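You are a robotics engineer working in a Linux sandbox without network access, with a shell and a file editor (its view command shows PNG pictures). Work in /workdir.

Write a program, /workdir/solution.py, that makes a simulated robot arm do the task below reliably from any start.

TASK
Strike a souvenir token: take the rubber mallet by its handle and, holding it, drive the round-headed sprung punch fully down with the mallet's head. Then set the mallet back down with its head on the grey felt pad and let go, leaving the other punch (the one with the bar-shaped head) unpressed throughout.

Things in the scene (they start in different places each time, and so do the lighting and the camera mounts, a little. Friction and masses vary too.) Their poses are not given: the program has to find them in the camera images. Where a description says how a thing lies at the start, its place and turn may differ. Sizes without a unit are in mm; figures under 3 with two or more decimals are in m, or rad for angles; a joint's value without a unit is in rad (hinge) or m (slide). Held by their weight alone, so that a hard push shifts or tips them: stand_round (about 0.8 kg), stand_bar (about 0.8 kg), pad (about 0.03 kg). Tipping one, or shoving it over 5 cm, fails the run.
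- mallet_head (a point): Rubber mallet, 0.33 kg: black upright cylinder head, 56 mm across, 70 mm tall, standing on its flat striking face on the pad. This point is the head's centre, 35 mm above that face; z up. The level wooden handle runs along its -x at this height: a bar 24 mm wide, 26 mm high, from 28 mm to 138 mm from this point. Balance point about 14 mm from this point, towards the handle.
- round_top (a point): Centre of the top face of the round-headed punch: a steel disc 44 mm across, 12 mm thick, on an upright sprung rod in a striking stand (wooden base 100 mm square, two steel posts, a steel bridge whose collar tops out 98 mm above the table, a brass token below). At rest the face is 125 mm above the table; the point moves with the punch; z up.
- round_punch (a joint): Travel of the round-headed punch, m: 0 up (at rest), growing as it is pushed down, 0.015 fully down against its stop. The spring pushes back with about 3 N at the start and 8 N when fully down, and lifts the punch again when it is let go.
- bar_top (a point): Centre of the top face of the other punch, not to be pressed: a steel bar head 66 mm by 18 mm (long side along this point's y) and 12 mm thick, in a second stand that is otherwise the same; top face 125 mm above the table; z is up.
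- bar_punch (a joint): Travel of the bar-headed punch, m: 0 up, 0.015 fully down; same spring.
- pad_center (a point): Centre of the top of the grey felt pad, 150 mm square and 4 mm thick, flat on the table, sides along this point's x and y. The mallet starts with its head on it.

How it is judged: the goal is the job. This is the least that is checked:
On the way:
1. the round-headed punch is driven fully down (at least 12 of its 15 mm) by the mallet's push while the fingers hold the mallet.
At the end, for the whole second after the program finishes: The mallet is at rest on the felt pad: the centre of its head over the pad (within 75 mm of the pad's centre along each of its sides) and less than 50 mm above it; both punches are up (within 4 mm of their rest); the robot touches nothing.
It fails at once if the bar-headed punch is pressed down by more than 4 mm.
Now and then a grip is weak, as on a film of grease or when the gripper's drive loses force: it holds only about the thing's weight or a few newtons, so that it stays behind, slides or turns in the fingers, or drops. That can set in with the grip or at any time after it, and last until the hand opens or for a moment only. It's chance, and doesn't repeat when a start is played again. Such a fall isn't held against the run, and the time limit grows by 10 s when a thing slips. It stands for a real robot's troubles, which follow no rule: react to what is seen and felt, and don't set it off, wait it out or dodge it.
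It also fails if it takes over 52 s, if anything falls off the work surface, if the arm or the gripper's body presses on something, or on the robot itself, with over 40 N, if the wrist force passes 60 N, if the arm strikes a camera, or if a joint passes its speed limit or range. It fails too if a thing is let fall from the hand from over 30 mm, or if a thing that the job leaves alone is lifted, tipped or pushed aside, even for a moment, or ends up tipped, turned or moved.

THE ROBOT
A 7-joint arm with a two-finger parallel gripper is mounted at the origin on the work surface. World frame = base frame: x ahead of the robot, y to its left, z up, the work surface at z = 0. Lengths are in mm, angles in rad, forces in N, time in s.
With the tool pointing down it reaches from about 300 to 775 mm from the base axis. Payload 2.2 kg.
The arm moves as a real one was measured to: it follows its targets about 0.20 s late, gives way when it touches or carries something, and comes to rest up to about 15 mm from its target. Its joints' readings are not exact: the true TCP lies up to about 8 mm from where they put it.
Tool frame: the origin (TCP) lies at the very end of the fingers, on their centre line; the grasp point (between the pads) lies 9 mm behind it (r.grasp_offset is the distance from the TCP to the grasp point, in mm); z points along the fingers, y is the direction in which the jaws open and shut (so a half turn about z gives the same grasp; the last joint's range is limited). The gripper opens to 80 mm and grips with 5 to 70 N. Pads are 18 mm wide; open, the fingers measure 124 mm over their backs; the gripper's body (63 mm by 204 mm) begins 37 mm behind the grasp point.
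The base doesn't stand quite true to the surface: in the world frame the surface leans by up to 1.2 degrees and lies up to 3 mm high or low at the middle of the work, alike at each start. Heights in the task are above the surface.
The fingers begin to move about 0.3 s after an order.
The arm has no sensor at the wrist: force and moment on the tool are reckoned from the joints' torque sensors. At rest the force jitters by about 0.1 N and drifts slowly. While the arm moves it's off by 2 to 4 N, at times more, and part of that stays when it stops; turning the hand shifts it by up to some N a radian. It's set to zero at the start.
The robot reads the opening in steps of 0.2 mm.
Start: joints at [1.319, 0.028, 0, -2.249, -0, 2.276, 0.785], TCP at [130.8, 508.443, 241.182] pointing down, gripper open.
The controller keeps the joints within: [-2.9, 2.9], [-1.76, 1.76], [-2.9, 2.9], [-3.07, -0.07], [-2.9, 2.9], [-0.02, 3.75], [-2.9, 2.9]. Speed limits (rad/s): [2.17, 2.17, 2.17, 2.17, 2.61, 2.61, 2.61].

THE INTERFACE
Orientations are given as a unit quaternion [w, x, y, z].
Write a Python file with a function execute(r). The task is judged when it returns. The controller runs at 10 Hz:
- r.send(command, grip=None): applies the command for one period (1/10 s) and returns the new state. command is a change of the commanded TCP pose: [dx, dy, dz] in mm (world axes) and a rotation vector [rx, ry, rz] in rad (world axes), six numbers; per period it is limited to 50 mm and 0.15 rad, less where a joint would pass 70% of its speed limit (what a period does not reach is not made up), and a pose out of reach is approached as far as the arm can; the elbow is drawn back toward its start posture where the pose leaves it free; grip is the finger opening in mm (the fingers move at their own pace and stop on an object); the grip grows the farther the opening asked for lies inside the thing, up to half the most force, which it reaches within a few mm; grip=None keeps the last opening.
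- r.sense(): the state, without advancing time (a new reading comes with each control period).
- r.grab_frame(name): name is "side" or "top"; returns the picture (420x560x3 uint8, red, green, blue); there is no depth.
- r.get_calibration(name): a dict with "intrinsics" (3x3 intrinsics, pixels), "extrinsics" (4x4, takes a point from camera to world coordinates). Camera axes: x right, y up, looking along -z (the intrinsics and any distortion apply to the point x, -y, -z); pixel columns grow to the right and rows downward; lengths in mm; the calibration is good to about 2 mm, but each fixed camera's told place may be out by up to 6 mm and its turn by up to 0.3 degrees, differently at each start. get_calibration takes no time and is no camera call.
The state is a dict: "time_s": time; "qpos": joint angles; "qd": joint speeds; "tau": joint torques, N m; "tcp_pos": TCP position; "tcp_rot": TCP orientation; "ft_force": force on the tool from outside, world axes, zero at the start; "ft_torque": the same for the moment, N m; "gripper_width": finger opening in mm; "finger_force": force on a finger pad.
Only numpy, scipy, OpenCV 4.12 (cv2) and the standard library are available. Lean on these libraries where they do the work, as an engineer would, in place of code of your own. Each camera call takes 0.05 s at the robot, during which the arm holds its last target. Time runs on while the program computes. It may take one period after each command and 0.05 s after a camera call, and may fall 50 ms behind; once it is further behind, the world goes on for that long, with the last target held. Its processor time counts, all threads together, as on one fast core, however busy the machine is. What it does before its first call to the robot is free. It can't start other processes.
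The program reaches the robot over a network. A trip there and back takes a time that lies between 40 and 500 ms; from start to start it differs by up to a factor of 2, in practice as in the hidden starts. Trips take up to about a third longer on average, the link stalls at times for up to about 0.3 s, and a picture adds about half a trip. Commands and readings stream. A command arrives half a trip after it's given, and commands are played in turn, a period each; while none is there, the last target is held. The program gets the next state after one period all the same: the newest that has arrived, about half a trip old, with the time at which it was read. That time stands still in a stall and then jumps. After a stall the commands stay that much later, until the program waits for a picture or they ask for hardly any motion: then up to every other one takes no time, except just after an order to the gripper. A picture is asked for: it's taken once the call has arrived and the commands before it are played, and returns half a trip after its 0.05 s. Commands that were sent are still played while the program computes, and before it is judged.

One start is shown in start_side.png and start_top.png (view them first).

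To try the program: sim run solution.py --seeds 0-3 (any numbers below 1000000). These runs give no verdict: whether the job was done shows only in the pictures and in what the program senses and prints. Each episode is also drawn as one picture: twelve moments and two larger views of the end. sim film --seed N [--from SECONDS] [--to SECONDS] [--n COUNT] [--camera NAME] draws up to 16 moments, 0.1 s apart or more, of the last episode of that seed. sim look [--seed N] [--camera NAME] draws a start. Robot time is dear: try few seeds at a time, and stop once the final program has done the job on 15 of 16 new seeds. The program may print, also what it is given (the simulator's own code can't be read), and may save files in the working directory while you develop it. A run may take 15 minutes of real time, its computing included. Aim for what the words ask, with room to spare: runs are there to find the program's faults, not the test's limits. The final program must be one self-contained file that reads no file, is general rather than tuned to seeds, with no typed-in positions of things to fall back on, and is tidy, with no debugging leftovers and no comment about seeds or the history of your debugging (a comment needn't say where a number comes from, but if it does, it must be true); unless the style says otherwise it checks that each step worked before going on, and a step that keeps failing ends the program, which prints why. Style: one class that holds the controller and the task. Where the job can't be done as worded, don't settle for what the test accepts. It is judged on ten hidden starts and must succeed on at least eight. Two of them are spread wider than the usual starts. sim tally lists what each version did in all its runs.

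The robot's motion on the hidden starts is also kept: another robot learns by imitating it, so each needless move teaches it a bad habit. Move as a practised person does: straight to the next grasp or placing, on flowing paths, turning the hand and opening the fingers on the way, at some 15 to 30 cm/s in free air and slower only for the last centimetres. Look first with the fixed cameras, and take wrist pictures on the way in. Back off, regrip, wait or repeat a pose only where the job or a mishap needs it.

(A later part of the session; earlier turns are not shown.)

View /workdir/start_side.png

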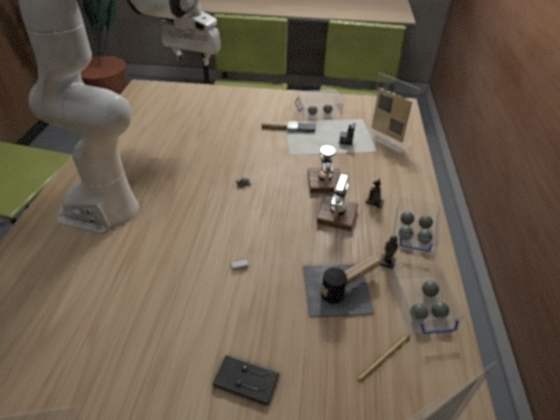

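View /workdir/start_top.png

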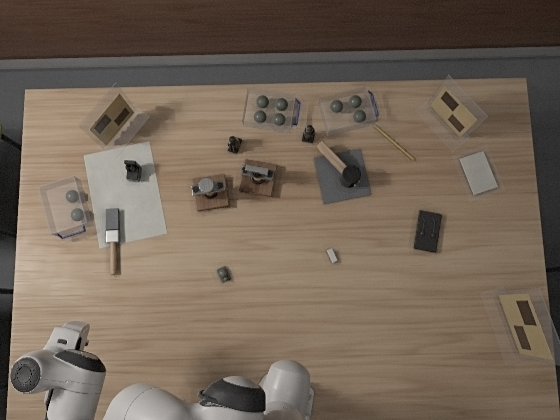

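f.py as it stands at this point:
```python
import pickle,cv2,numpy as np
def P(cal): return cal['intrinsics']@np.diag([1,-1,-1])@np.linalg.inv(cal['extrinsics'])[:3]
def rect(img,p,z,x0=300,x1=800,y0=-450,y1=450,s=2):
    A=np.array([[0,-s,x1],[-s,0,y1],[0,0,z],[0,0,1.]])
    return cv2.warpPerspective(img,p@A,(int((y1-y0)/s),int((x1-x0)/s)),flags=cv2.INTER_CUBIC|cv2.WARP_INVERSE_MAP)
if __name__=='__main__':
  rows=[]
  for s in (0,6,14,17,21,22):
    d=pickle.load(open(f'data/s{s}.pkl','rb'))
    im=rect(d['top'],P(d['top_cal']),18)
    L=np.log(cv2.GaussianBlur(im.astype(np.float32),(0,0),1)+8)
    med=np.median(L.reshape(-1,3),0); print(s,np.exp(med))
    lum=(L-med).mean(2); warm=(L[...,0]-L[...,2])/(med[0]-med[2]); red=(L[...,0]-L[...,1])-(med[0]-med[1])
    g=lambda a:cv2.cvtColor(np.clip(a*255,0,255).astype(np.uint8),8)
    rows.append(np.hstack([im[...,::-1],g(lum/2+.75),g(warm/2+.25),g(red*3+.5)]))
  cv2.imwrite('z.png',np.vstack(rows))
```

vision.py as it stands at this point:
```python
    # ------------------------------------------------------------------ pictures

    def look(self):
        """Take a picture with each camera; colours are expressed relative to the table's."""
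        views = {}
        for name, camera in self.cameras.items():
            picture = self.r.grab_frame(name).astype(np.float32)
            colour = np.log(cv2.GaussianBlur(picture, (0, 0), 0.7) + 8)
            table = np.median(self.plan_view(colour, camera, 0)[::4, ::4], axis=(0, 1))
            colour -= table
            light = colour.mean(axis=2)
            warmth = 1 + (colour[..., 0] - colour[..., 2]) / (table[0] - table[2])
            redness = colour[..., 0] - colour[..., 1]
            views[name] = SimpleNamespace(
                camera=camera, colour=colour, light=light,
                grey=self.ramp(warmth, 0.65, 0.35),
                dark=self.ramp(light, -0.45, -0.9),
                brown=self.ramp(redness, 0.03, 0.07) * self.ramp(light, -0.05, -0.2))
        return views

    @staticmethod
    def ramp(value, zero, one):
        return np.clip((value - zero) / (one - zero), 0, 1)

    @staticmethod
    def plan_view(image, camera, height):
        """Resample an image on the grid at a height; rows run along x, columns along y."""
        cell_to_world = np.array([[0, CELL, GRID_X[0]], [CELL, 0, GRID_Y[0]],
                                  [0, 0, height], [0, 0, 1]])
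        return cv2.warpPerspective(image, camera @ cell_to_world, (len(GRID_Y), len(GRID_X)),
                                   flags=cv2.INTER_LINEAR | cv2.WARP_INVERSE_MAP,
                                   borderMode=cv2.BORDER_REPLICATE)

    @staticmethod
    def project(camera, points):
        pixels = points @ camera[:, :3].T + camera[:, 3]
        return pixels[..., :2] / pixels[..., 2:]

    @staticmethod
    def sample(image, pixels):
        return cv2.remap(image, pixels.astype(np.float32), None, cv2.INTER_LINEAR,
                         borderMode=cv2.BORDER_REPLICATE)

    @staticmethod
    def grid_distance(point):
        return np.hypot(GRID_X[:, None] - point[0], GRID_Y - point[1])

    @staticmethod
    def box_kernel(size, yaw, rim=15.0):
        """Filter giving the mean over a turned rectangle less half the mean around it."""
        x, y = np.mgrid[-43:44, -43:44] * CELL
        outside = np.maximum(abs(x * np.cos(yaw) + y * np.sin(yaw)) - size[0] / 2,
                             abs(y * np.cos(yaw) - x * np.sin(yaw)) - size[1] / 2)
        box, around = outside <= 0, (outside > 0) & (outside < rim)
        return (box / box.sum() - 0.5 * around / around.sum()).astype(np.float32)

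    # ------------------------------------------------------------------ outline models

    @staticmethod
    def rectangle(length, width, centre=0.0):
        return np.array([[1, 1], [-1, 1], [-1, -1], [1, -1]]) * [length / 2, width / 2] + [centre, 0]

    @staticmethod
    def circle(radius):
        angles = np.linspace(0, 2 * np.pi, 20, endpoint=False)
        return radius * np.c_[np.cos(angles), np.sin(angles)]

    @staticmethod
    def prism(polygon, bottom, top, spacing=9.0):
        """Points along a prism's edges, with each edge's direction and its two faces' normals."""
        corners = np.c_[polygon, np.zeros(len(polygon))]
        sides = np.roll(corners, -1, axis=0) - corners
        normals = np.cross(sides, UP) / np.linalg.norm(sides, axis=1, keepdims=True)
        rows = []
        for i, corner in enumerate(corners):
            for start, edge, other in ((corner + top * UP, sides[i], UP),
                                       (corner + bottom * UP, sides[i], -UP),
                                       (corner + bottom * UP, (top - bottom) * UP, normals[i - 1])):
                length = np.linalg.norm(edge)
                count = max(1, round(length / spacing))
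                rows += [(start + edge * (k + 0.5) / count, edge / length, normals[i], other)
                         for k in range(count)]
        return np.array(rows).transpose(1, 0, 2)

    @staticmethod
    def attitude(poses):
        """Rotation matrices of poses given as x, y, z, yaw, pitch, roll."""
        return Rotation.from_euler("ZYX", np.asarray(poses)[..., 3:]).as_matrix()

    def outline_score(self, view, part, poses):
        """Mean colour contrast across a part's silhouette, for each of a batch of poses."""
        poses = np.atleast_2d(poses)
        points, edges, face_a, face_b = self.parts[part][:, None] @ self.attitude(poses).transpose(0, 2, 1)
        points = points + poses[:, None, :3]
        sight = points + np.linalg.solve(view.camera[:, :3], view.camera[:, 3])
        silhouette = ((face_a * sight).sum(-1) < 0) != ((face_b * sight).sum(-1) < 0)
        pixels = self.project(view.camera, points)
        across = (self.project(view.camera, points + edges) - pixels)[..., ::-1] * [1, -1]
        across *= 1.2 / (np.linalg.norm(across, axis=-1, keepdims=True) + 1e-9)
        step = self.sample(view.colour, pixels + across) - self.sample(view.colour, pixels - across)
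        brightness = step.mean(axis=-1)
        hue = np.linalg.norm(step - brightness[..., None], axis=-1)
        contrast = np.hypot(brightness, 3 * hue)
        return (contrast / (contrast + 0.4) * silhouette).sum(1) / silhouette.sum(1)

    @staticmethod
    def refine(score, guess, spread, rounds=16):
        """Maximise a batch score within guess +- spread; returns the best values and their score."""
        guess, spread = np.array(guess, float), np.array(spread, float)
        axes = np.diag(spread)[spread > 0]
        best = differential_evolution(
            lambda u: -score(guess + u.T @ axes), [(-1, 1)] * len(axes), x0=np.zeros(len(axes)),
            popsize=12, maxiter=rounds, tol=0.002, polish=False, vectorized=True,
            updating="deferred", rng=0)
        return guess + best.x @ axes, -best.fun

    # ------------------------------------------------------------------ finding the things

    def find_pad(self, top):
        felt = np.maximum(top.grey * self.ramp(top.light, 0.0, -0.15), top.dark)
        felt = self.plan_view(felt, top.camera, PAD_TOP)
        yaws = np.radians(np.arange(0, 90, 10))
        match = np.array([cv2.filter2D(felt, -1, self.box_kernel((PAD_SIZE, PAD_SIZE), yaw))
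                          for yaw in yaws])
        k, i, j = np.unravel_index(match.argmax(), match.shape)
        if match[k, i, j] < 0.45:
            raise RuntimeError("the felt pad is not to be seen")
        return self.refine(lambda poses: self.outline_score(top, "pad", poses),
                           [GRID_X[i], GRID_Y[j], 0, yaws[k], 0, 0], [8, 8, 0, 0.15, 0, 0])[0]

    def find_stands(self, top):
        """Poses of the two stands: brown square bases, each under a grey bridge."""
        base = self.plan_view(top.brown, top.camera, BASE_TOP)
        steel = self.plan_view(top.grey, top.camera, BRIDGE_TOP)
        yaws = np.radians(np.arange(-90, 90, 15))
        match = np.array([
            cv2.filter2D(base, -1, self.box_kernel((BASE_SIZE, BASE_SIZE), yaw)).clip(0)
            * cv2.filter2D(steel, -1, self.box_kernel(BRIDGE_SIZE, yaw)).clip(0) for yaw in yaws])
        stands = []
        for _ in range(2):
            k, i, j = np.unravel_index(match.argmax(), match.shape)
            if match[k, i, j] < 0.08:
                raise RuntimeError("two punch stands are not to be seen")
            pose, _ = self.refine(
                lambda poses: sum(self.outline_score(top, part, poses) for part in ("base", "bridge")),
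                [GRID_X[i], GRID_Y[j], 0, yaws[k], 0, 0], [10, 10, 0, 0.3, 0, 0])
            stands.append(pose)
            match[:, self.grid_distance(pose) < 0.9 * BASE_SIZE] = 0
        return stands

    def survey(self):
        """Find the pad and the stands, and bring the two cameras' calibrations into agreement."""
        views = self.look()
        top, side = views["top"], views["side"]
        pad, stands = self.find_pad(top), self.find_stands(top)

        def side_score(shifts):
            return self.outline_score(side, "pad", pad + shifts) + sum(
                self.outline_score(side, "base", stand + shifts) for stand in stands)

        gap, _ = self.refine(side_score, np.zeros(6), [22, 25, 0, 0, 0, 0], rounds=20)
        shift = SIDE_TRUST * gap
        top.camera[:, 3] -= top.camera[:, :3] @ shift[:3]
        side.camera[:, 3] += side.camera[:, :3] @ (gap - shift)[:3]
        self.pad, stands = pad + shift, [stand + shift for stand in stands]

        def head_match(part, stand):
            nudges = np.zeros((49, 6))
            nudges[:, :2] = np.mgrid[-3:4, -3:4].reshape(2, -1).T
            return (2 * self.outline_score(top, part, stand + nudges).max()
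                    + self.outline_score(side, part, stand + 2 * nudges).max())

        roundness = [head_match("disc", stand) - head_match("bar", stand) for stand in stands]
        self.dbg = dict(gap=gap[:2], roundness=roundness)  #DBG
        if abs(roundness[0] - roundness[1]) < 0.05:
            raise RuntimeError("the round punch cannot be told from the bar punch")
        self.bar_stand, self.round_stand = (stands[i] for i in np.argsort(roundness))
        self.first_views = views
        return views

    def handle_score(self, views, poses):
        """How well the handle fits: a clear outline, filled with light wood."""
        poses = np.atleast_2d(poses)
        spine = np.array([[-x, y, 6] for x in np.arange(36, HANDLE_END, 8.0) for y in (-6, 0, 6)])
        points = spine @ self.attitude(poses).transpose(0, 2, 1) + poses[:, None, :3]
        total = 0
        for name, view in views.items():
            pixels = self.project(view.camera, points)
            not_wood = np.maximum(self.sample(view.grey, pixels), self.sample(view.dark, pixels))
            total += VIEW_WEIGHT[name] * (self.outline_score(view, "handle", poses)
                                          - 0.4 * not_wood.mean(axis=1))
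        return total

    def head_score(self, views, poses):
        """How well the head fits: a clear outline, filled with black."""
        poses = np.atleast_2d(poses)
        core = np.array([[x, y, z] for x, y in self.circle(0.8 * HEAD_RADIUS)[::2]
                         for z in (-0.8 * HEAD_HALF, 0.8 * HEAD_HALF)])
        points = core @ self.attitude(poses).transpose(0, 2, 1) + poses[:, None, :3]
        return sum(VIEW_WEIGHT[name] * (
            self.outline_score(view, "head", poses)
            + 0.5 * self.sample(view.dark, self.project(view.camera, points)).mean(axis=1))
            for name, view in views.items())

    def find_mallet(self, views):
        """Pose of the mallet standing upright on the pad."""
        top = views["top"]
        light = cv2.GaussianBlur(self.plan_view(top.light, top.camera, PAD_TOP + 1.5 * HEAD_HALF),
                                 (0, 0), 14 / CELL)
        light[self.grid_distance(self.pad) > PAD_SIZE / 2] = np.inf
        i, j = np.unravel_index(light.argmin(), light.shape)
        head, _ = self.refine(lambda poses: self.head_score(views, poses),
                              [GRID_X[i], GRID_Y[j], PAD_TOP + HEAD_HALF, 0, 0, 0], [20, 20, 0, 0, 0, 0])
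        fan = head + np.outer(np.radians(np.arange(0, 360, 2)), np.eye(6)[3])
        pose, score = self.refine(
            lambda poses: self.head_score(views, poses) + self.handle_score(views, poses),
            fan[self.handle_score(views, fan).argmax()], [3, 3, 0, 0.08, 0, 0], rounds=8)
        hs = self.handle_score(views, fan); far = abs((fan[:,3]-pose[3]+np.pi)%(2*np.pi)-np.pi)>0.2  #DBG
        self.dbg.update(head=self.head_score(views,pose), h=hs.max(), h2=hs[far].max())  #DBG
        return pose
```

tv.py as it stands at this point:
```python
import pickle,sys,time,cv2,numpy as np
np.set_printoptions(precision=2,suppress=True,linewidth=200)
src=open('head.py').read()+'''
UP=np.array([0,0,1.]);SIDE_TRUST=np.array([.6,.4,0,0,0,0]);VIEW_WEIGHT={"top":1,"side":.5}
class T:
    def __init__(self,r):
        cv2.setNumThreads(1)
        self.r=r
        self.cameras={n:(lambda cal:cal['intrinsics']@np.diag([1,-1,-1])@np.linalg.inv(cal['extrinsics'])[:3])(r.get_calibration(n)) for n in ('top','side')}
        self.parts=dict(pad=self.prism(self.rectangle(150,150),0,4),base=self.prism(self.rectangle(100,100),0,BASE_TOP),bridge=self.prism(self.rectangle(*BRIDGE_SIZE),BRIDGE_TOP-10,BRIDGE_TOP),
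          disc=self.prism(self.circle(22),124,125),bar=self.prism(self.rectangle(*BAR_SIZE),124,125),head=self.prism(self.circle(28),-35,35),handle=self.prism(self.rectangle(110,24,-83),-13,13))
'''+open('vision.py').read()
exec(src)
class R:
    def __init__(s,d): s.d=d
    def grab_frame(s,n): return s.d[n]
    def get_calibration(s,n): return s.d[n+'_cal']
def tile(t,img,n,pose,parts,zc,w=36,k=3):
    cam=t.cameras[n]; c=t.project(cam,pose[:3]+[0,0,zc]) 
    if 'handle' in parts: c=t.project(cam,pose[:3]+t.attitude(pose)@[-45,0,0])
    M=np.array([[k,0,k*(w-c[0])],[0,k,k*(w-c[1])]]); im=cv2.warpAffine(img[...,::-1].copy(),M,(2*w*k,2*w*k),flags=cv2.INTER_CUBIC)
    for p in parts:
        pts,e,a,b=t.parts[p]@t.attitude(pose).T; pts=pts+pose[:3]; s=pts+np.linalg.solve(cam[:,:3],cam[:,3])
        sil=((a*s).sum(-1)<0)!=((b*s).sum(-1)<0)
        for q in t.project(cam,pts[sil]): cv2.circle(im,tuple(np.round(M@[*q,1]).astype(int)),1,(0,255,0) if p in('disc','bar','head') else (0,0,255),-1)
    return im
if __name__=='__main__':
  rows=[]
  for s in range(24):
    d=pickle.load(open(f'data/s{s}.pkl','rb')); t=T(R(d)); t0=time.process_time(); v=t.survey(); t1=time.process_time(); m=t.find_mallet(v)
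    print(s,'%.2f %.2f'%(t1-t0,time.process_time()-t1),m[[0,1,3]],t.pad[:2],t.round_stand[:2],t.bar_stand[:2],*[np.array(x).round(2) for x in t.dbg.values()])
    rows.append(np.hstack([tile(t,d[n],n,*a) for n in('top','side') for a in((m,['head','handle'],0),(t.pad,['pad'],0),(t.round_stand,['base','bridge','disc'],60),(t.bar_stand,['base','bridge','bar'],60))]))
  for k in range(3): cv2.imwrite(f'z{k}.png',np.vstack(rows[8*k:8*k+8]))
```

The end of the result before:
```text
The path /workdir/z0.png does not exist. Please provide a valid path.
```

```bash
cd /workdir; sed -i 's/match\[k, i, j\] < 0.45/print("pad",match[k,i,j].round(2),end=" ") or match[k, i, j] < 0.05/; s/match\[k, i, j\] < 0.08/print("st",match[k,i,j].round(2),end=" ") or match[k, i, j] < 0.01/' vision.py
cat > st.py <<'E'
from tv import *
for s in range(24):
    d=pickle.load(open(f'data/s{s}.pkl','rb')); t=T(R(d)); v=t.survey(); m=t.find_mallet(v)
    print(s,end=' ')
    for n in v:
        c=v[n].colour; f=np.dstack([c.mean(2),c[...,0]-c[...,2],c[...,0]-c[...,1]])
        def at(pose,pts): return np.median(t.sample(f,t.project(v[n].camera,np.array(pts)@t.attitude(pose).T+pose[:3])[None])[0],0)
        print(n,at(t.pad,[[x,y,4] for x in(-60,0,60) for y in(-60,0,60)])[:2],at(m,[[x,y,25] for x in(-8,0,8) for y in(-8,0,8)])[:2],at(m,[[x,0,10] for x in(-60,-80,-100,-120)])[:2],end=' ')
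        if n=='top': print(at(t.round_stand,[[0,0,125],[5,5,125],[-5,-5,125]])[:2],at(t.round_stand,[[x,y,18] for x in(-40,40) for y in (-40,-20,20,40)]),end=' ')
    print()
E
python3 st.py
```

```text
pad 0.81 st 0.3 st 0.28 0 top [-0.17 -0.33] [-0.84 -0.29] [ 0.18 -0.04] [-0.08 -0.32] [-0.41  0.14  0.1 ] side [-0.17 -0.31] [-0.25 -0.29] [ 0.15 -0.01] 
pad 0.83 st 0.46 st 0.29 1 top [-0.3  -0.32] [-0.95 -0.29] [ 0.12 -0.01] [-0.11 -0.33] [-0.44  0.11  0.12] side [-0.31 -0.34] [-0.88 -0.32] [ 0.11 -0.02] 
pad 0.83 st 0.34 st 0.32 2 top [-0.29 -0.34] [-1.13 -0.31] [ 0.07 -0.  ] [ 0.06 -0.33] [-0.25  0.11  0.09] side [-0.26 -0.35] [-1.03 -0.3 ] [0.07 0.  ] 
pad 0.76 st 0.34 st 0.3 3 top [-0.15 -0.32] [-0.89 -0.29] [0.01 0.03] [-0.15 -0.3 ] [-0.41  0.06  0.06] side [-0.16 -0.26] [-0.53 -0.29] [ 0.06 -0.02] 
pad 0.78 st 0.25 st 0.21 4 top [-0.21 -0.32] [-0.9  -0.29] [0.05 0.01] [ 0.02 -0.32] [-0.14  0.07  0.07] side [-0.33 -0.24] [-0.39 -0.25] [-0.04  0.01] 
pad 0.84 st 0.34 st 0.32 5 top [-0.22 -0.31] [-1.   -0.27] [-0.04  0.02] [-0.08 -0.3 ] [-0.34  0.05  0.07] side [-0.17 -0.34] [-0.84 -0.3 ] [-0.01  0.01] 
pad 0.85 st 0.25 st 0.22 6 top [-0.19 -0.28] [-0.8  -0.16] [ 0.08 -0.03] [ 0.02 -0.28] [-0.29  0.12  0.08] side [-0.2  -0.33] [-0.85 -0.3 ] [ 0.1  -0.03] 
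pad 0.69 st 0.38 st 0.27 7 top [-0.12 -0.36] [-0.99 -0.31] [ 0.14 -0.01] [-0.12 -0.32] [-0.37  0.06  0.07] side [-0.14 -0.27] [-0.57 -0.2 ] [0.01 0.02] 
pad 0.85 st 0.42 st 0.37 8 top [-0.22 -0.35] [-1.17 -0.29] [ 0.11 -0.04] [-0.06 -0.34] [-0.31  0.09  0.08] side [-0.34 -0.26] [-0.82 -0.16] [ 0.13 -0.06] 
pad 0.49 st 0.28 st 0.22 9 top [-0.02 -0.33] [-0.77 -0.3 ] [ 0.22 -0.06] [ 0.01 -0.34] [-0.29  0.07  0.06] side [-0.42 -0.28] [-0.46 -0.26] [ 0.13 -0.09] 
pad 0.69 st 0.39 st 0.27 10 top [-0.17 -0.3 ] [-0.7  -0.21] [ 0.2  -0.05] [-0.11 -0.34] [-0.3   0.1   0.09] side [-0.13 -0.25] [-0.47 -0.2 ] [ 0.22 -0.1 ] 
pad 0.88 st 0.43 st 0.21 11 top [-0.28 -0.35] [-1.14 -0.31] [-0.06  0.03] [ 0.   -0.34] [-0.34  0.1   0.08] side [-0.21 -0.29] [-0.68 -0.17] [-0.08  0.04] 
pad 0.6 st 0.35 st 0.24 12 top [-0.1  -0.31] [-0.94 -0.28] [ 0.11 -0.03] [ 0.25 -0.31] [-0.26  0.1   0.09] side [-0.17 -0.31] [-0.8 -0.3] [-0.04  0.01] 
pad 0.5 st 0.36 st 0.24 13 top [-0.06 -0.33] [-0.52 -0.25] [ 0.13 -0.03] [ 0.09 -0.3 ] [-0.28  0.08  0.08] side [-0.07 -0.34] [-0.81 -0.3 ] [ 0.12 -0.05] 
pad 0.58 st 0.41 st 0.39 14 top [-0.11 -0.31] [-0.6  -0.27] [ 0.15 -0.02] [-0.05 -0.31] [-0.34  0.09  0.09] side [-0.47 -0.25] [-0.46 -0.29] [ 0.09 -0.06] 
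pad 0.77 st 0.31 st 0.19 15 top [-0.23 -0.26] [-0.78 -0.16] [ 0.03 -0.01] [ 0.46 -0.29] [-0.2   0.03  0.06] side [-0.23 -0.32] [-0.81 -0.29] [ 0.04 -0.  ] 
pad 0.4 st 0.4 st 0.37 16 top [-0.02 -0.34] [-0.93 -0.3 ] [ 0.14 -0.03] [-0.04 -0.32] [-0.26  0.14  0.12] side [-0.04 -0.35] [-0.84 -0.33] [ 0.14 -0.04] 
pad 0.85 st 0.23 st 0.21 17 top [-0.26 -0.29] [-0.84 -0.18] [ 0.03 -0.02] [-0.15 -0.28] [-0.26  0.06  0.06] side [-0.28 -0.3 ] [-0.79 -0.29] [ 0.04 -0.02] 
pad 0.85 st 0.31 st 0.25 18 top [-0.18 -0.32] [-1.04 -0.28] [ 0.04 -0.01] [ 0.39 -0.32] [-0.07  0.05  0.08] side [-0.25 -0.32] [-0.95 -0.3 ] [ 0.03 -0.01] 
pad 0.42 st 0.33 st 0.13 19 top [-0.12 -0.27] [-0.23 -0.15] [-0.01 -0.02] [-0.07 -0.3 ] [-0.29  0.11  0.09] side [-0.33 -0.07] [-0.39 -0.26] [-0.01 -0.01] 
pad 0.75 st 0.39 st 0.35 20 top [-0.26 -0.27] [-0.74 -0.14] [-0.05  0.  ] [ 0.35 -0.33] [-0.2   0.05  0.08] side [-0.29 -0.33] [-1.   -0.29] [-0.04  0.02] 
pad 0.77 st 0.32 st 0.25 21 top [-0.22 -0.29] [-0.98 -0.24] [ 0.   -0.01] [-0.01 -0.28] [-0.22  0.1   0.08] side [-0.37 -0.28] [-0.84 -0.28] [ 0.06 -0.04] 
pad 0.82 st 0.41 st 0.3 22 top [-0.34 -0.31] [-1.   -0.26] [ 0.09 -0.03] [ 0.02 -0.31] [-0.39  0.11  0.11] side [-0.26 -0.22] [-0.65 -0.18] [ 0.11 -0.04] 
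pad 0.86 st 0.4 st 0.38 23 top [-0.17 -0.31] [-0.94 -0.29] [ 0.11 -0.01] [ 0.18 -0.33] [-0.2   0.08  0.09] side [-0.16 -0.31] [-0.72 -0.29] [ 0.12 -0.03]
```

```bash
cd /workdir; python3 tv.py | tail -8
```

View /workdir/z2.png

View /workdir/z1.png

```text
pad 0.4 st 0.4 st 0.37 16 0.36 0.10 [576.06 319.6    1.05] [589.62 313.48] [496.55 -28.61] [ 444.38 -361.62] [3.09 5.38] [-0.66  0.48] [1.53] 0.72 0.32
pad 0.85 st 0.23 st 0.21 17 0.34 0.10 [ 562.47 -307.49    1.33] [ 567.28 -288.8 ] [503.27 199.71] [500.72 -90.75] [ 4.66 -5.47] [-0.69  0.45] [1.32] 0.56 0.22
pad 0.85 st 0.31 st 0.25 18 0.33 0.09 [ 528.22 -270.59    0.34] [ 527.95 -274.75] [615.69 372.69] [632.74  13.34] [-3.26  6.75] [-0.55  0.48] [1.47] 0.62 0.26
pad 0.42 st 0.33 st 0.13 19 0.34 0.11 [ 850.23 -268.92    4.12] [ 884.58 -237.88] [ 399.05 -197.2 ] [675.08  44.58] [-2.46 -7.11] [ 0.62 -0.61] [0.58] 0.27 0.22
pad 0.75 st 0.39 st 0.35 20 0.32 0.09 [ 444.2  -344.64    0.34] [ 449.29 -327.64] [393.96 344.12] [611.27 -44.08] [3.1  3.87] [ 0.69 -0.72] [1.23] 0.53 0.31
pad 0.77 st 0.32 st 0.25 21 0.32 0.09 [ 601.98 -285.05    0.31] [ 581.73 -314.75] [590.26 115.96] [432.05 166.61] [-11.15 -10.14] [-0.55  0.62] [1.44] 0.66 0.28
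pad 0.82 st 0.41 st 0.3 22 0.32 0.10 [ 531.67 -169.03    5.99] [ 510.21 -130.5 ] [571.04  80.68] [488.04 255.63] [-4.41  7.54] [-0.67  0.69] [1.33] 0.63 0.24
pad 0.86 st 0.4 st 0.38 23 0.33 0.10 [506.6   41.68   4.04] [517.13  17.17] [475.63 230.74] [ 549.13 -228.69] [-7.9   3.92] [-0.67  0.6 ] [1.48] 0.54 0.34
```

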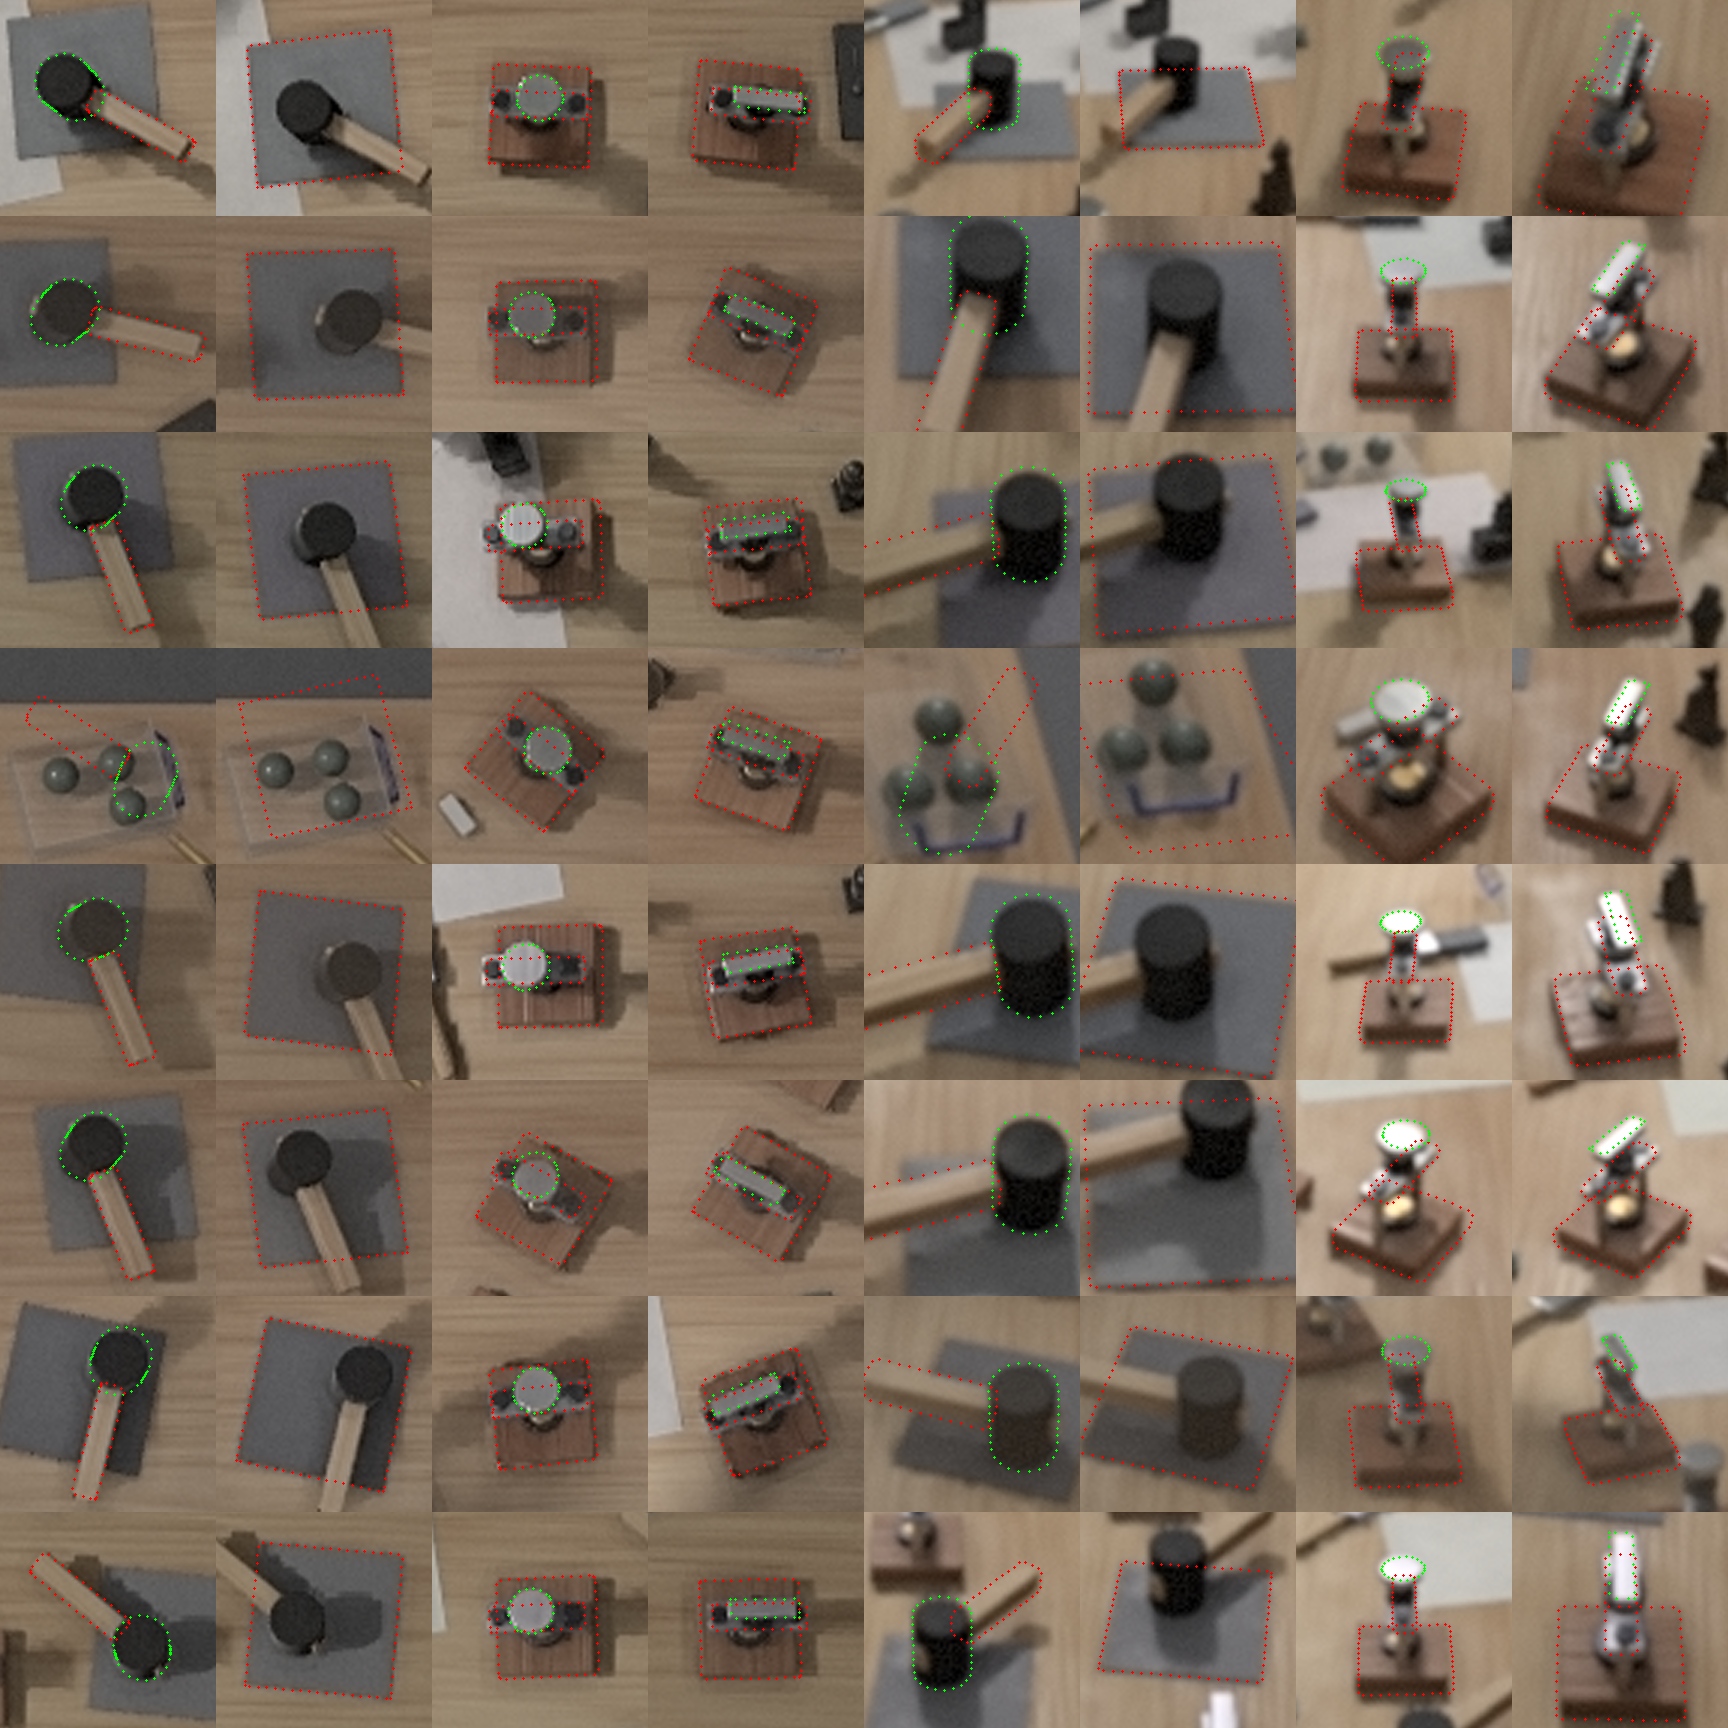

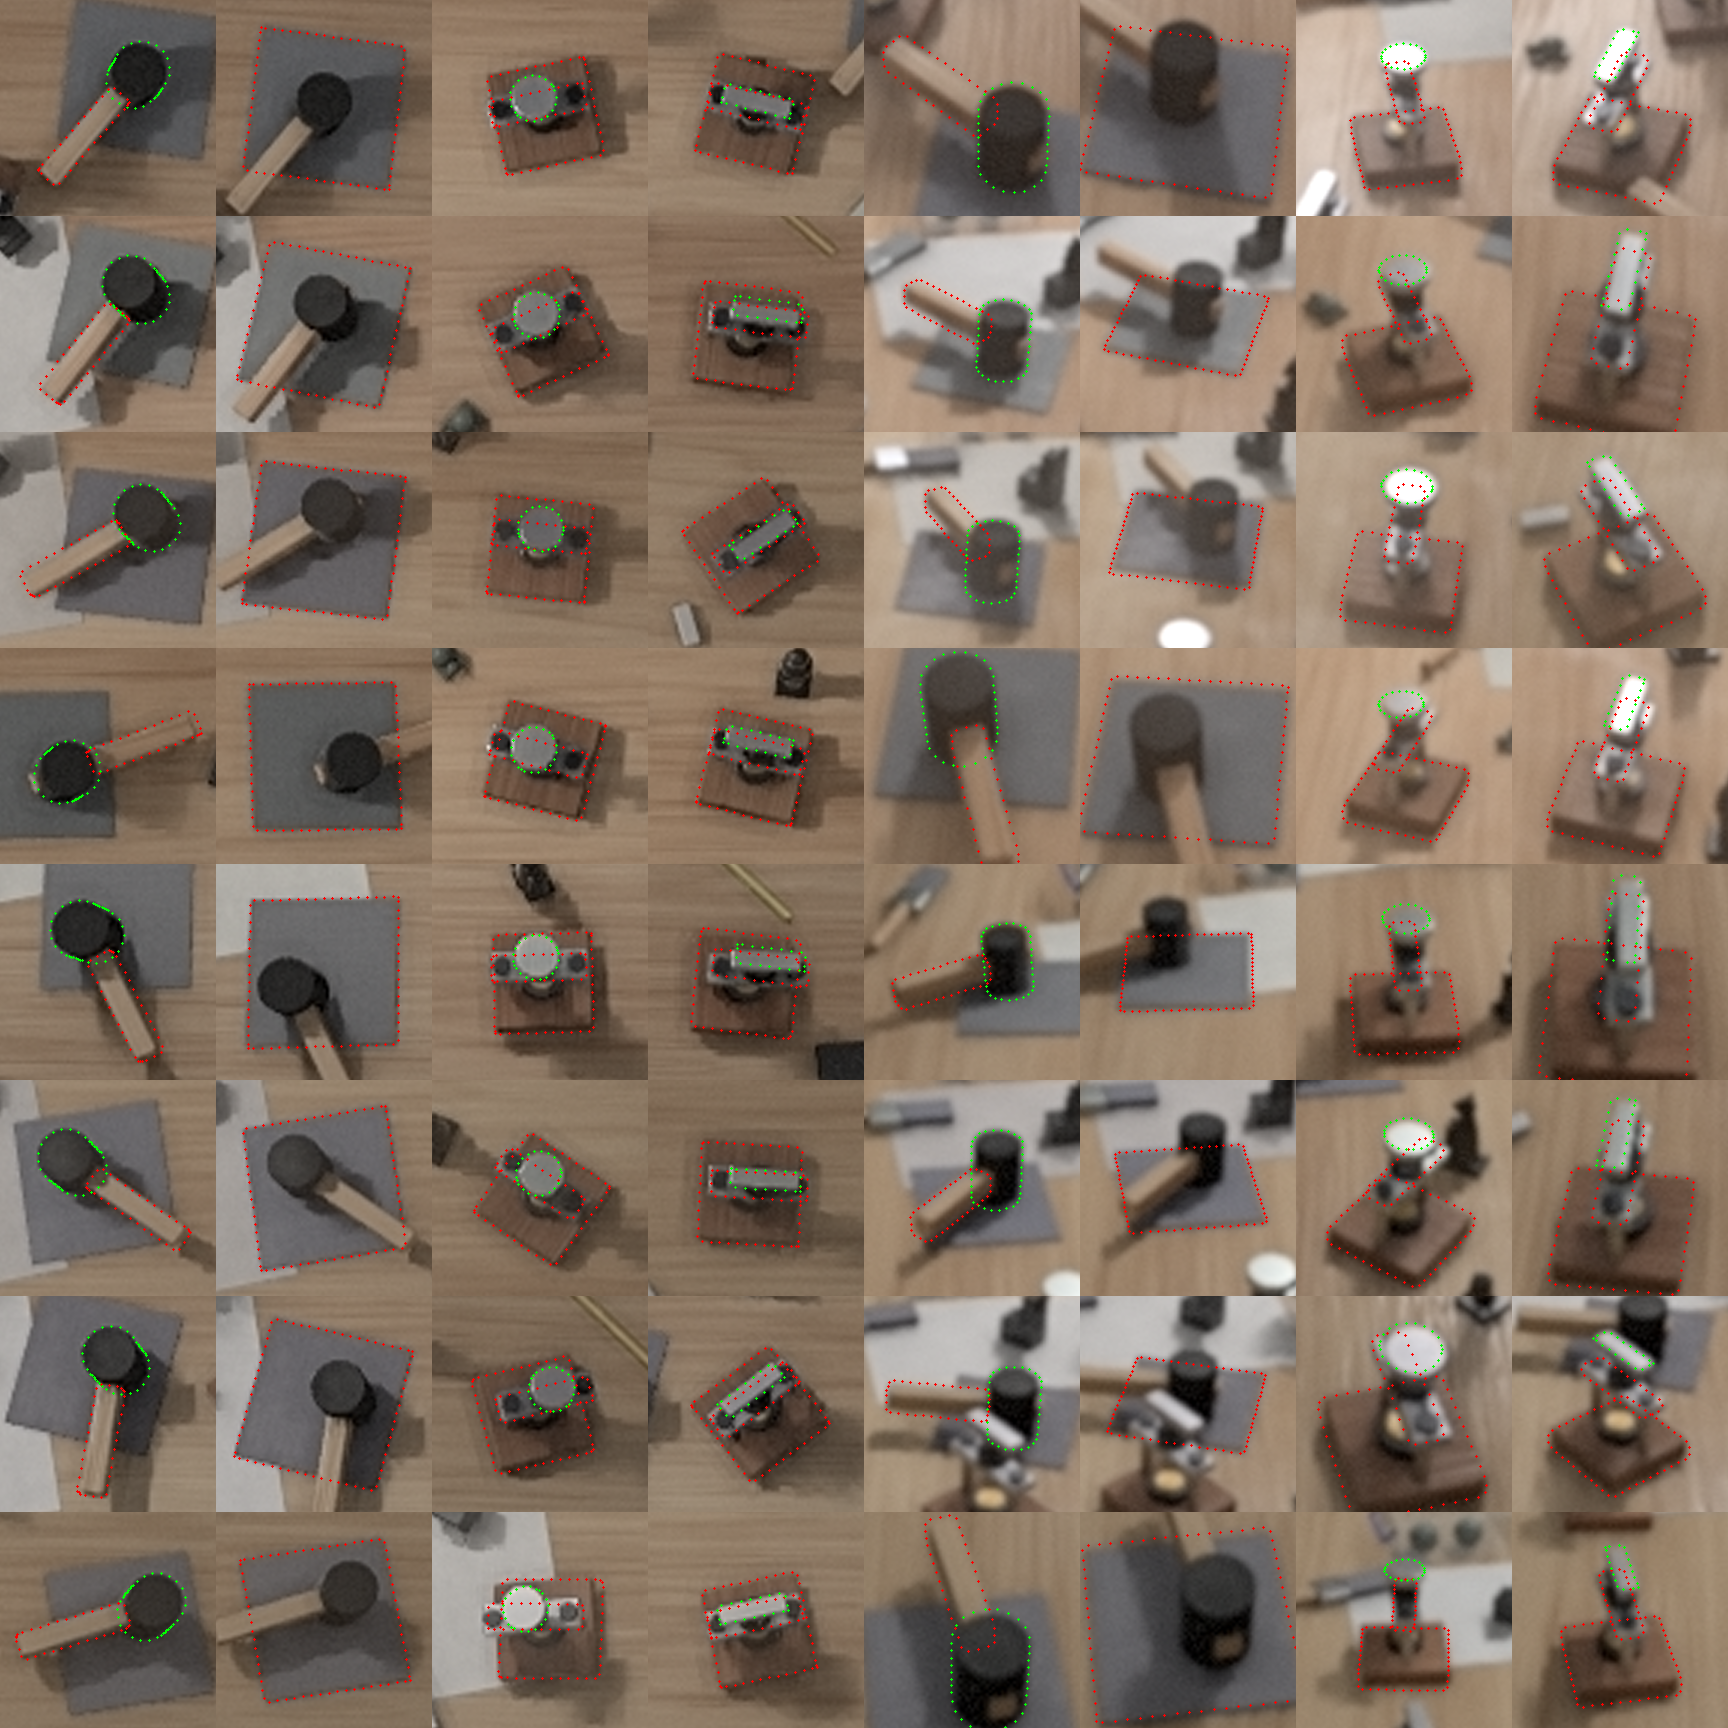

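```bash
cd /workdir; python3 - <<'E'
s=open('vision.py').read()
s=s.replace('print("pad",match[k,i,j].round(2),end=" ") or match[k, i, j] < 0.05','self.note(match[k, i, j]) < 0.4').replace('print("st",match[k,i,j].round(2),end=" ") or match[k, i, j] < 0.01','self.note(match[k, i, j]) < 0.05')
a=s.index('            light = colour.mean'); b=s.index('            views[name]')
s=s[:a]+'''            warmth = 1 + (colour[..., 0] - colour[..., 2]) / (table[0] - table[2])
            redness = colour[..., 0] - colour[..., 1]
            light = colour.mean(axis=2)
            wood = ((abs(warmth - 1) < 0.3) & (light > -0.3)).astype(np.float32)
            light -= cv2.blur(light * wood, (101, 101)) / (cv2.blur(wood, (101, 101)) + 0.01)
'''+s[b:]
s=s.replace('self.ramp(top.light, 0.0, -0.15)','self.ramp(top.light, 0.1, -0.08)').replace('self.ramp(redness, 0.03, 0.07) * self.ramp(light, -0.05, -0.2)','self.ramp(redness, 0.015, 0.055) * self.ramp(light, -0.03, -0.18)')
s=s.replace('''        k, i, j = np.unravel_index(match.argmax(), match.shape)
        if self.note(match[k, i, j]) < 0.4''','''        match[:, self.grid_distance((0, 0)) > SEARCH_RADIUS] = 0
        k, i, j = np.unravel_index(match.argmax(), match.shape)
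        if self.note(match[k, i, j]) < 0.4''').replace('''        stands = []
''','''        match[:, self.grid_distance((0, 0)) > SEARCH_RADIUS] = 0
        stands = []
''')
s+='''
    def note(self,x):  #DBG
        self.notes=getattr(self,'notes',[])+[x]; return x  #DBG
'''
open('vision.py','w').write(s)
open('head.py','a').write('SEARCH_RADIUS = 830.0\n')
E
sed -i 's/t.bar_stand\[:2\],\*/t.bar_stand[:2],np.array(t.notes),*/' tv.py; python3 tv.py
cat > st.py <<'E'
from tv import *
from f import rect
X=[];Y=[];G=[];rows=[]
for s in range(24):
    d=pickle.load(open(f'data/s{s}.pkl','rb')); t=T(R(d)); v=t.survey(); m=t.find_mallet(v); G.append(t.dbg['gap'])
    t2=T(R(d)); v2=t2.look()
    for parts,p in((['pad'],t.pad),(['base','disc'],t.round_stand),(['base','bar'],t.bar_stand)):
        A=[]
        for n in v2:
            q,_=t.refine(lambda ps:sum(t.outline_score(v[n],k,ps) for k in parts),p,[5,8,0,0,0,0])
            u=t.project(v[n].camera,q[:3]); C=v2[n].camera; A+= [(C[i]-u[i]*C[2])/np.linalg.norm((C[i]-u[i]*C[2])[:3]) for i in(0,1)]
        A=np.array(A); w=np.linalg.lstsq(A[:,:3],-A[:,3])[0]; X.append([1,w[0]-550,w[1]]);Y.append(w[2])
    if s in (0,3,8,17,22,23):
        # figurines: draw a ruler 0..100
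        dk=(t.plan_view(v['top'].dark,v['top'].camera,20)>.3).astype(np.uint8)
        n,l,st,c=cv2.connectedComponentsWithStats(dk); row=[]
        for i in range(1,n):
            p=np.array([150+3*c[i][1],-600+3*c[i][0],0,0,0,0])
            if 90<st[i,4]<400 and 560<p[0]<800 and min(np.linalg.norm((p-q)[:2]) for q in(m,t.round_stand,t.bar_stand))>70:
                im=tile(t,d['side'],'side',p,[],50,w=24,k=6); cc=t.project(t.cameras['side'],p[:3]+[0,0,50])
                for z in range(0,121,20): cv2.circle(im,tuple(np.round((t.project(t.cameras['side'],p[:3]+[0,0,z])-cc+24)*6).astype(int)),2,(0,0,255),-1)
                cv2.putText(im,str(p[:2].round()),(0,15),0,.5,(0,255,0)); rows.append(im)
X=np.array(X);Y=np.array(Y);c=np.linalg.lstsq(X,Y)[0];print(c*[1,100,100],(Y-X@c).std(),np.mean(G,0),np.std(G,0))
rows+=[rows[0]*0]*18
cv2.imwrite('z.png',np.vstack([np.hstack(rows[i*6:i*6+6]) for i in range(3)]))
E
python3 st.py
```

View /workdir/z.png

```text
0 0.35 0.09 [513.47 124.57   4.89] [496.16 151.9 ] [654.17 -31.84] [ 533.28 -297.12] [0.81 0.29 0.28] [-6.04  0.66] [-0.71  0.53] [1.45] 0.46 0.18
1 0.35 0.11 [634.96 277.91   1.45] [609.56 281.71] [ 379.57 -215.22] [663.32 -79.92] [0.84 0.45 0.27] [  6.33 -13.87] [ 0.53 -0.51] [1.42] 0.62 0.4
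2 0.35 0.10 [635.97 -38.6    4.81] [644.78 -13.71] [526.76 301.94] [ 463.48 -313.07] [0.83 0.33 0.29] [-2.75  5.65] [ 0.52 -0.61] [1.6] 0.53 0.23
3 0.32 0.09 [529.71 166.62   0.84] [506.38 154.93] [ 538.4 -201.5] [ 693.99 -122.43] [0.8  0.36 0.3 ] [-0.18  3.89] [ 0.68 -0.66] [1.51] 0.76 0.28
4 0.33 0.11 [594.79  83.23   2.88] [621.34  76.71] [547.49 239.81] [ 617.75 -283.63] [0.81 0.27 0.23] [ 1.61 -2.47] [ 0.14 -0.65] [1.4] 0.54 0.27
5 0.34 0.09 [ 441.03 -122.46    1.83] [ 441.89 -146.29] [590.62  77.66] [654.8  287.24] [0.84 0.41 0.29] [0.29 8.08] [-0.43  0.47] [1.51] 0.66 0.2
6 0.37 0.11 [ 549.47 -266.25    1.82] [ 558.74 -259.94] [606.65  60.66] [616.38 270.77] [0.84 0.29 0.23] [ 3.76 10.1 ] [-0.46  0.77] [1.22] 0.57 0.26
7 0.36 0.10 [517.61 216.83   5.95] [504.41 235.94] [629.58  22.74] [ 573.85 -251.75] [0.83 0.38 0.24] [-2.39  3.6 ] [-0.67  0.6 ] [1.48] 0.58 0.25
8 0.32 0.09 [ 568.03 -206.69    5.59] [ 571.42 -212.43] [500.87 177.12] [437.98 -37.49] [0.85 0.43 0.36] [-1.47 -1.34] [-0.75  0.57] [1.45] 0.71 0.27
9 0.33 0.10 [606.18 300.     5.59] [598.75 311.7 ] [453.78  65.09] [ 598.26 -323.4 ] [0.8  0.33 0.27] [-14.23   4.41] [ 0.57 -0.67] [1.54] 0.71 0.25
10 0.33 0.10 [575.48 276.14   5.26] [553.03 291.99] [558.25 -18.62] [ 416.74 -194.77] [0.78 0.42 0.25] [-4.88 10.26] [-0.61  0.72] [1.21] 0.59 0.14
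11 0.35 0.10 [ 423.6  -284.47    1.93] [ 435.62 -262.35] [399.65 136.16] [613.63 -79.37] [0.88 0.45 0.22] [7.41 6.33] [ 0.56 -0.68] [1.39] 0.53 0.29
12 0.37 0.09 [404.47 415.37   0.51] [425.64 394.84] [608.76 102.34] [ 609.27 -367.77] [0.88 0.31 0.21] [-10.76   3.66] [-0.58  0.61] [1.57] 0.65 0.39
13 0.31 0.09 [578.18 332.91   0.97] [564.53 317.36] [637.47  25.1 ] [ 457.47 -241.82] [0.81 0.35 0.24] [-10.3    2.22] [-0.74  0.71] [1.32] 0.67 0.21
14 0.33 0.10 [620.7  283.88   6.15] [618.35 312.08] [ 638.01 -286.55] [593.96 124.88] [0.86 0.39 0.38] [  0.61 -10.68] [-0.55  0.66] [1.36] 0.63 0.31
15 0.31 0.09 [ 560.05 -325.02    5.02] [ 539.79 -309.11] [517.74 362.18] [540.86  89.98] [0.75 0.31 0.26] [-1.21 -1.35] [-0.79  0.45] [1.26] 0.52 0.18
16 0.34 0.08 [576.06 319.6    1.05] [589.58 313.44] [496.55 -28.61] [ 444.38 -361.62] [0.82 0.39 0.35] [3.09 5.38] [-0.66  0.48] [1.55] 0.72 0.32
17 0.32 0.09 [ 562.49 -307.44    1.33] [ 567.31 -288.88] [503.66 199.7 ] [500.75 -90.84] [0.83 0.29 0.25] [ 4.71 -5.69] [-0.69  0.44] [1.23] 0.56 0.25
18 0.33 0.09 [ 528.25 -270.15    0.34] [ 528.57 -274.91] [616.31 372.53] [633.58  13.5 ] [0.86 0.29 0.27] [-2.22  6.36] [-0.56  0.49] [1.47] 0.63 0.31
19 0.32 0.10 [489.06 272.44   2.16] [514.36 287.02] [ 399.19 -197.19] [675.01  44.36] [0.81 0.34 0.15] [-2.4 -7. ] [ 0.62 -0.62] [1.31] 0.57 0.34
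20 0.33 0.09 [ 444.24 -344.78    0.34] [ 449.34 -327.72] [394.2  344.06] [611.32 -44.15] [0.73 0.44 0.32] [3.18 3.68] [ 0.69 -0.72] [1.14] 0.54 0.31
21 0.30 0.09 [ 601.85 -284.8     0.31] [ 581.58 -314.7 ] [590.11 116.01] [431.77 166.87] [0.77 0.42 0.26] [-11.4  -10.02] [-0.56  0.62] [1.41] 0.65 0.28
22 0.34 0.10 [ 532.51 -169.27    5.99] [ 510.21 -130.5 ] [571.04  80.68] [488.04 255.63] [0.82 0.41 0.25] [-4.41  7.54] [-0.67  0.69] [1.32] 0.63 0.23
23 0.32 0.10 [506.69  41.75   4.04] [517.06  17.07] [475.2  230.64] [ 549.07 -228.78] [0.87 0.38 0.38] [-8.    3.69] [ 0.59 -0.67] [1.5] 0.53 0.33
[ 0.1  -1.27  0.98] 6.451156323098144 [-2.15  1.38] [5.66 6.51]
```

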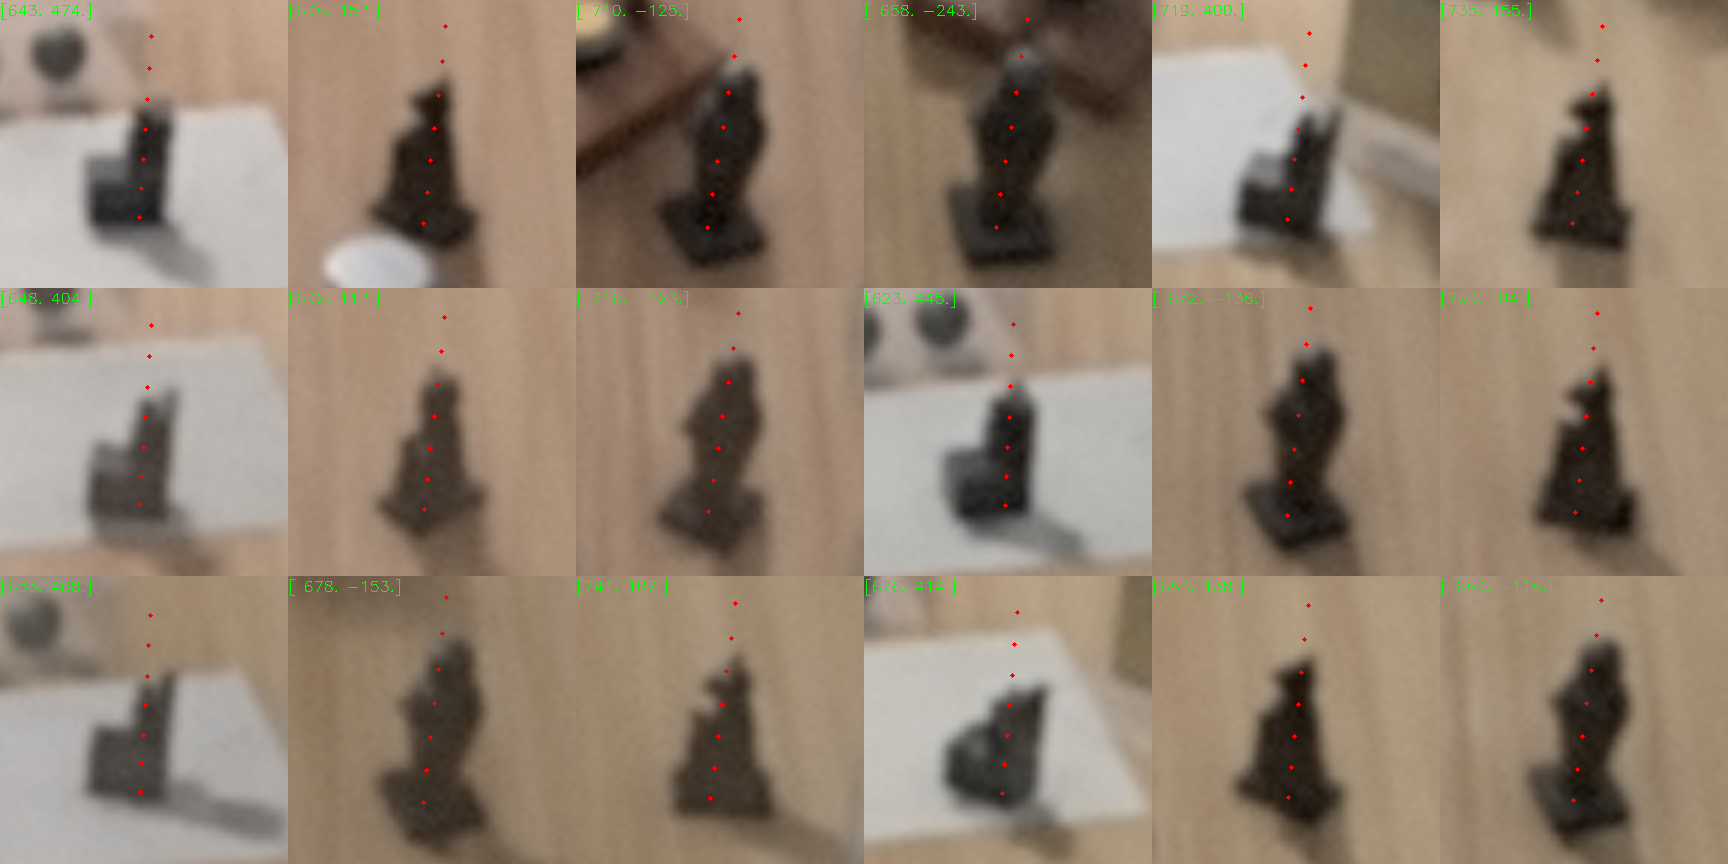

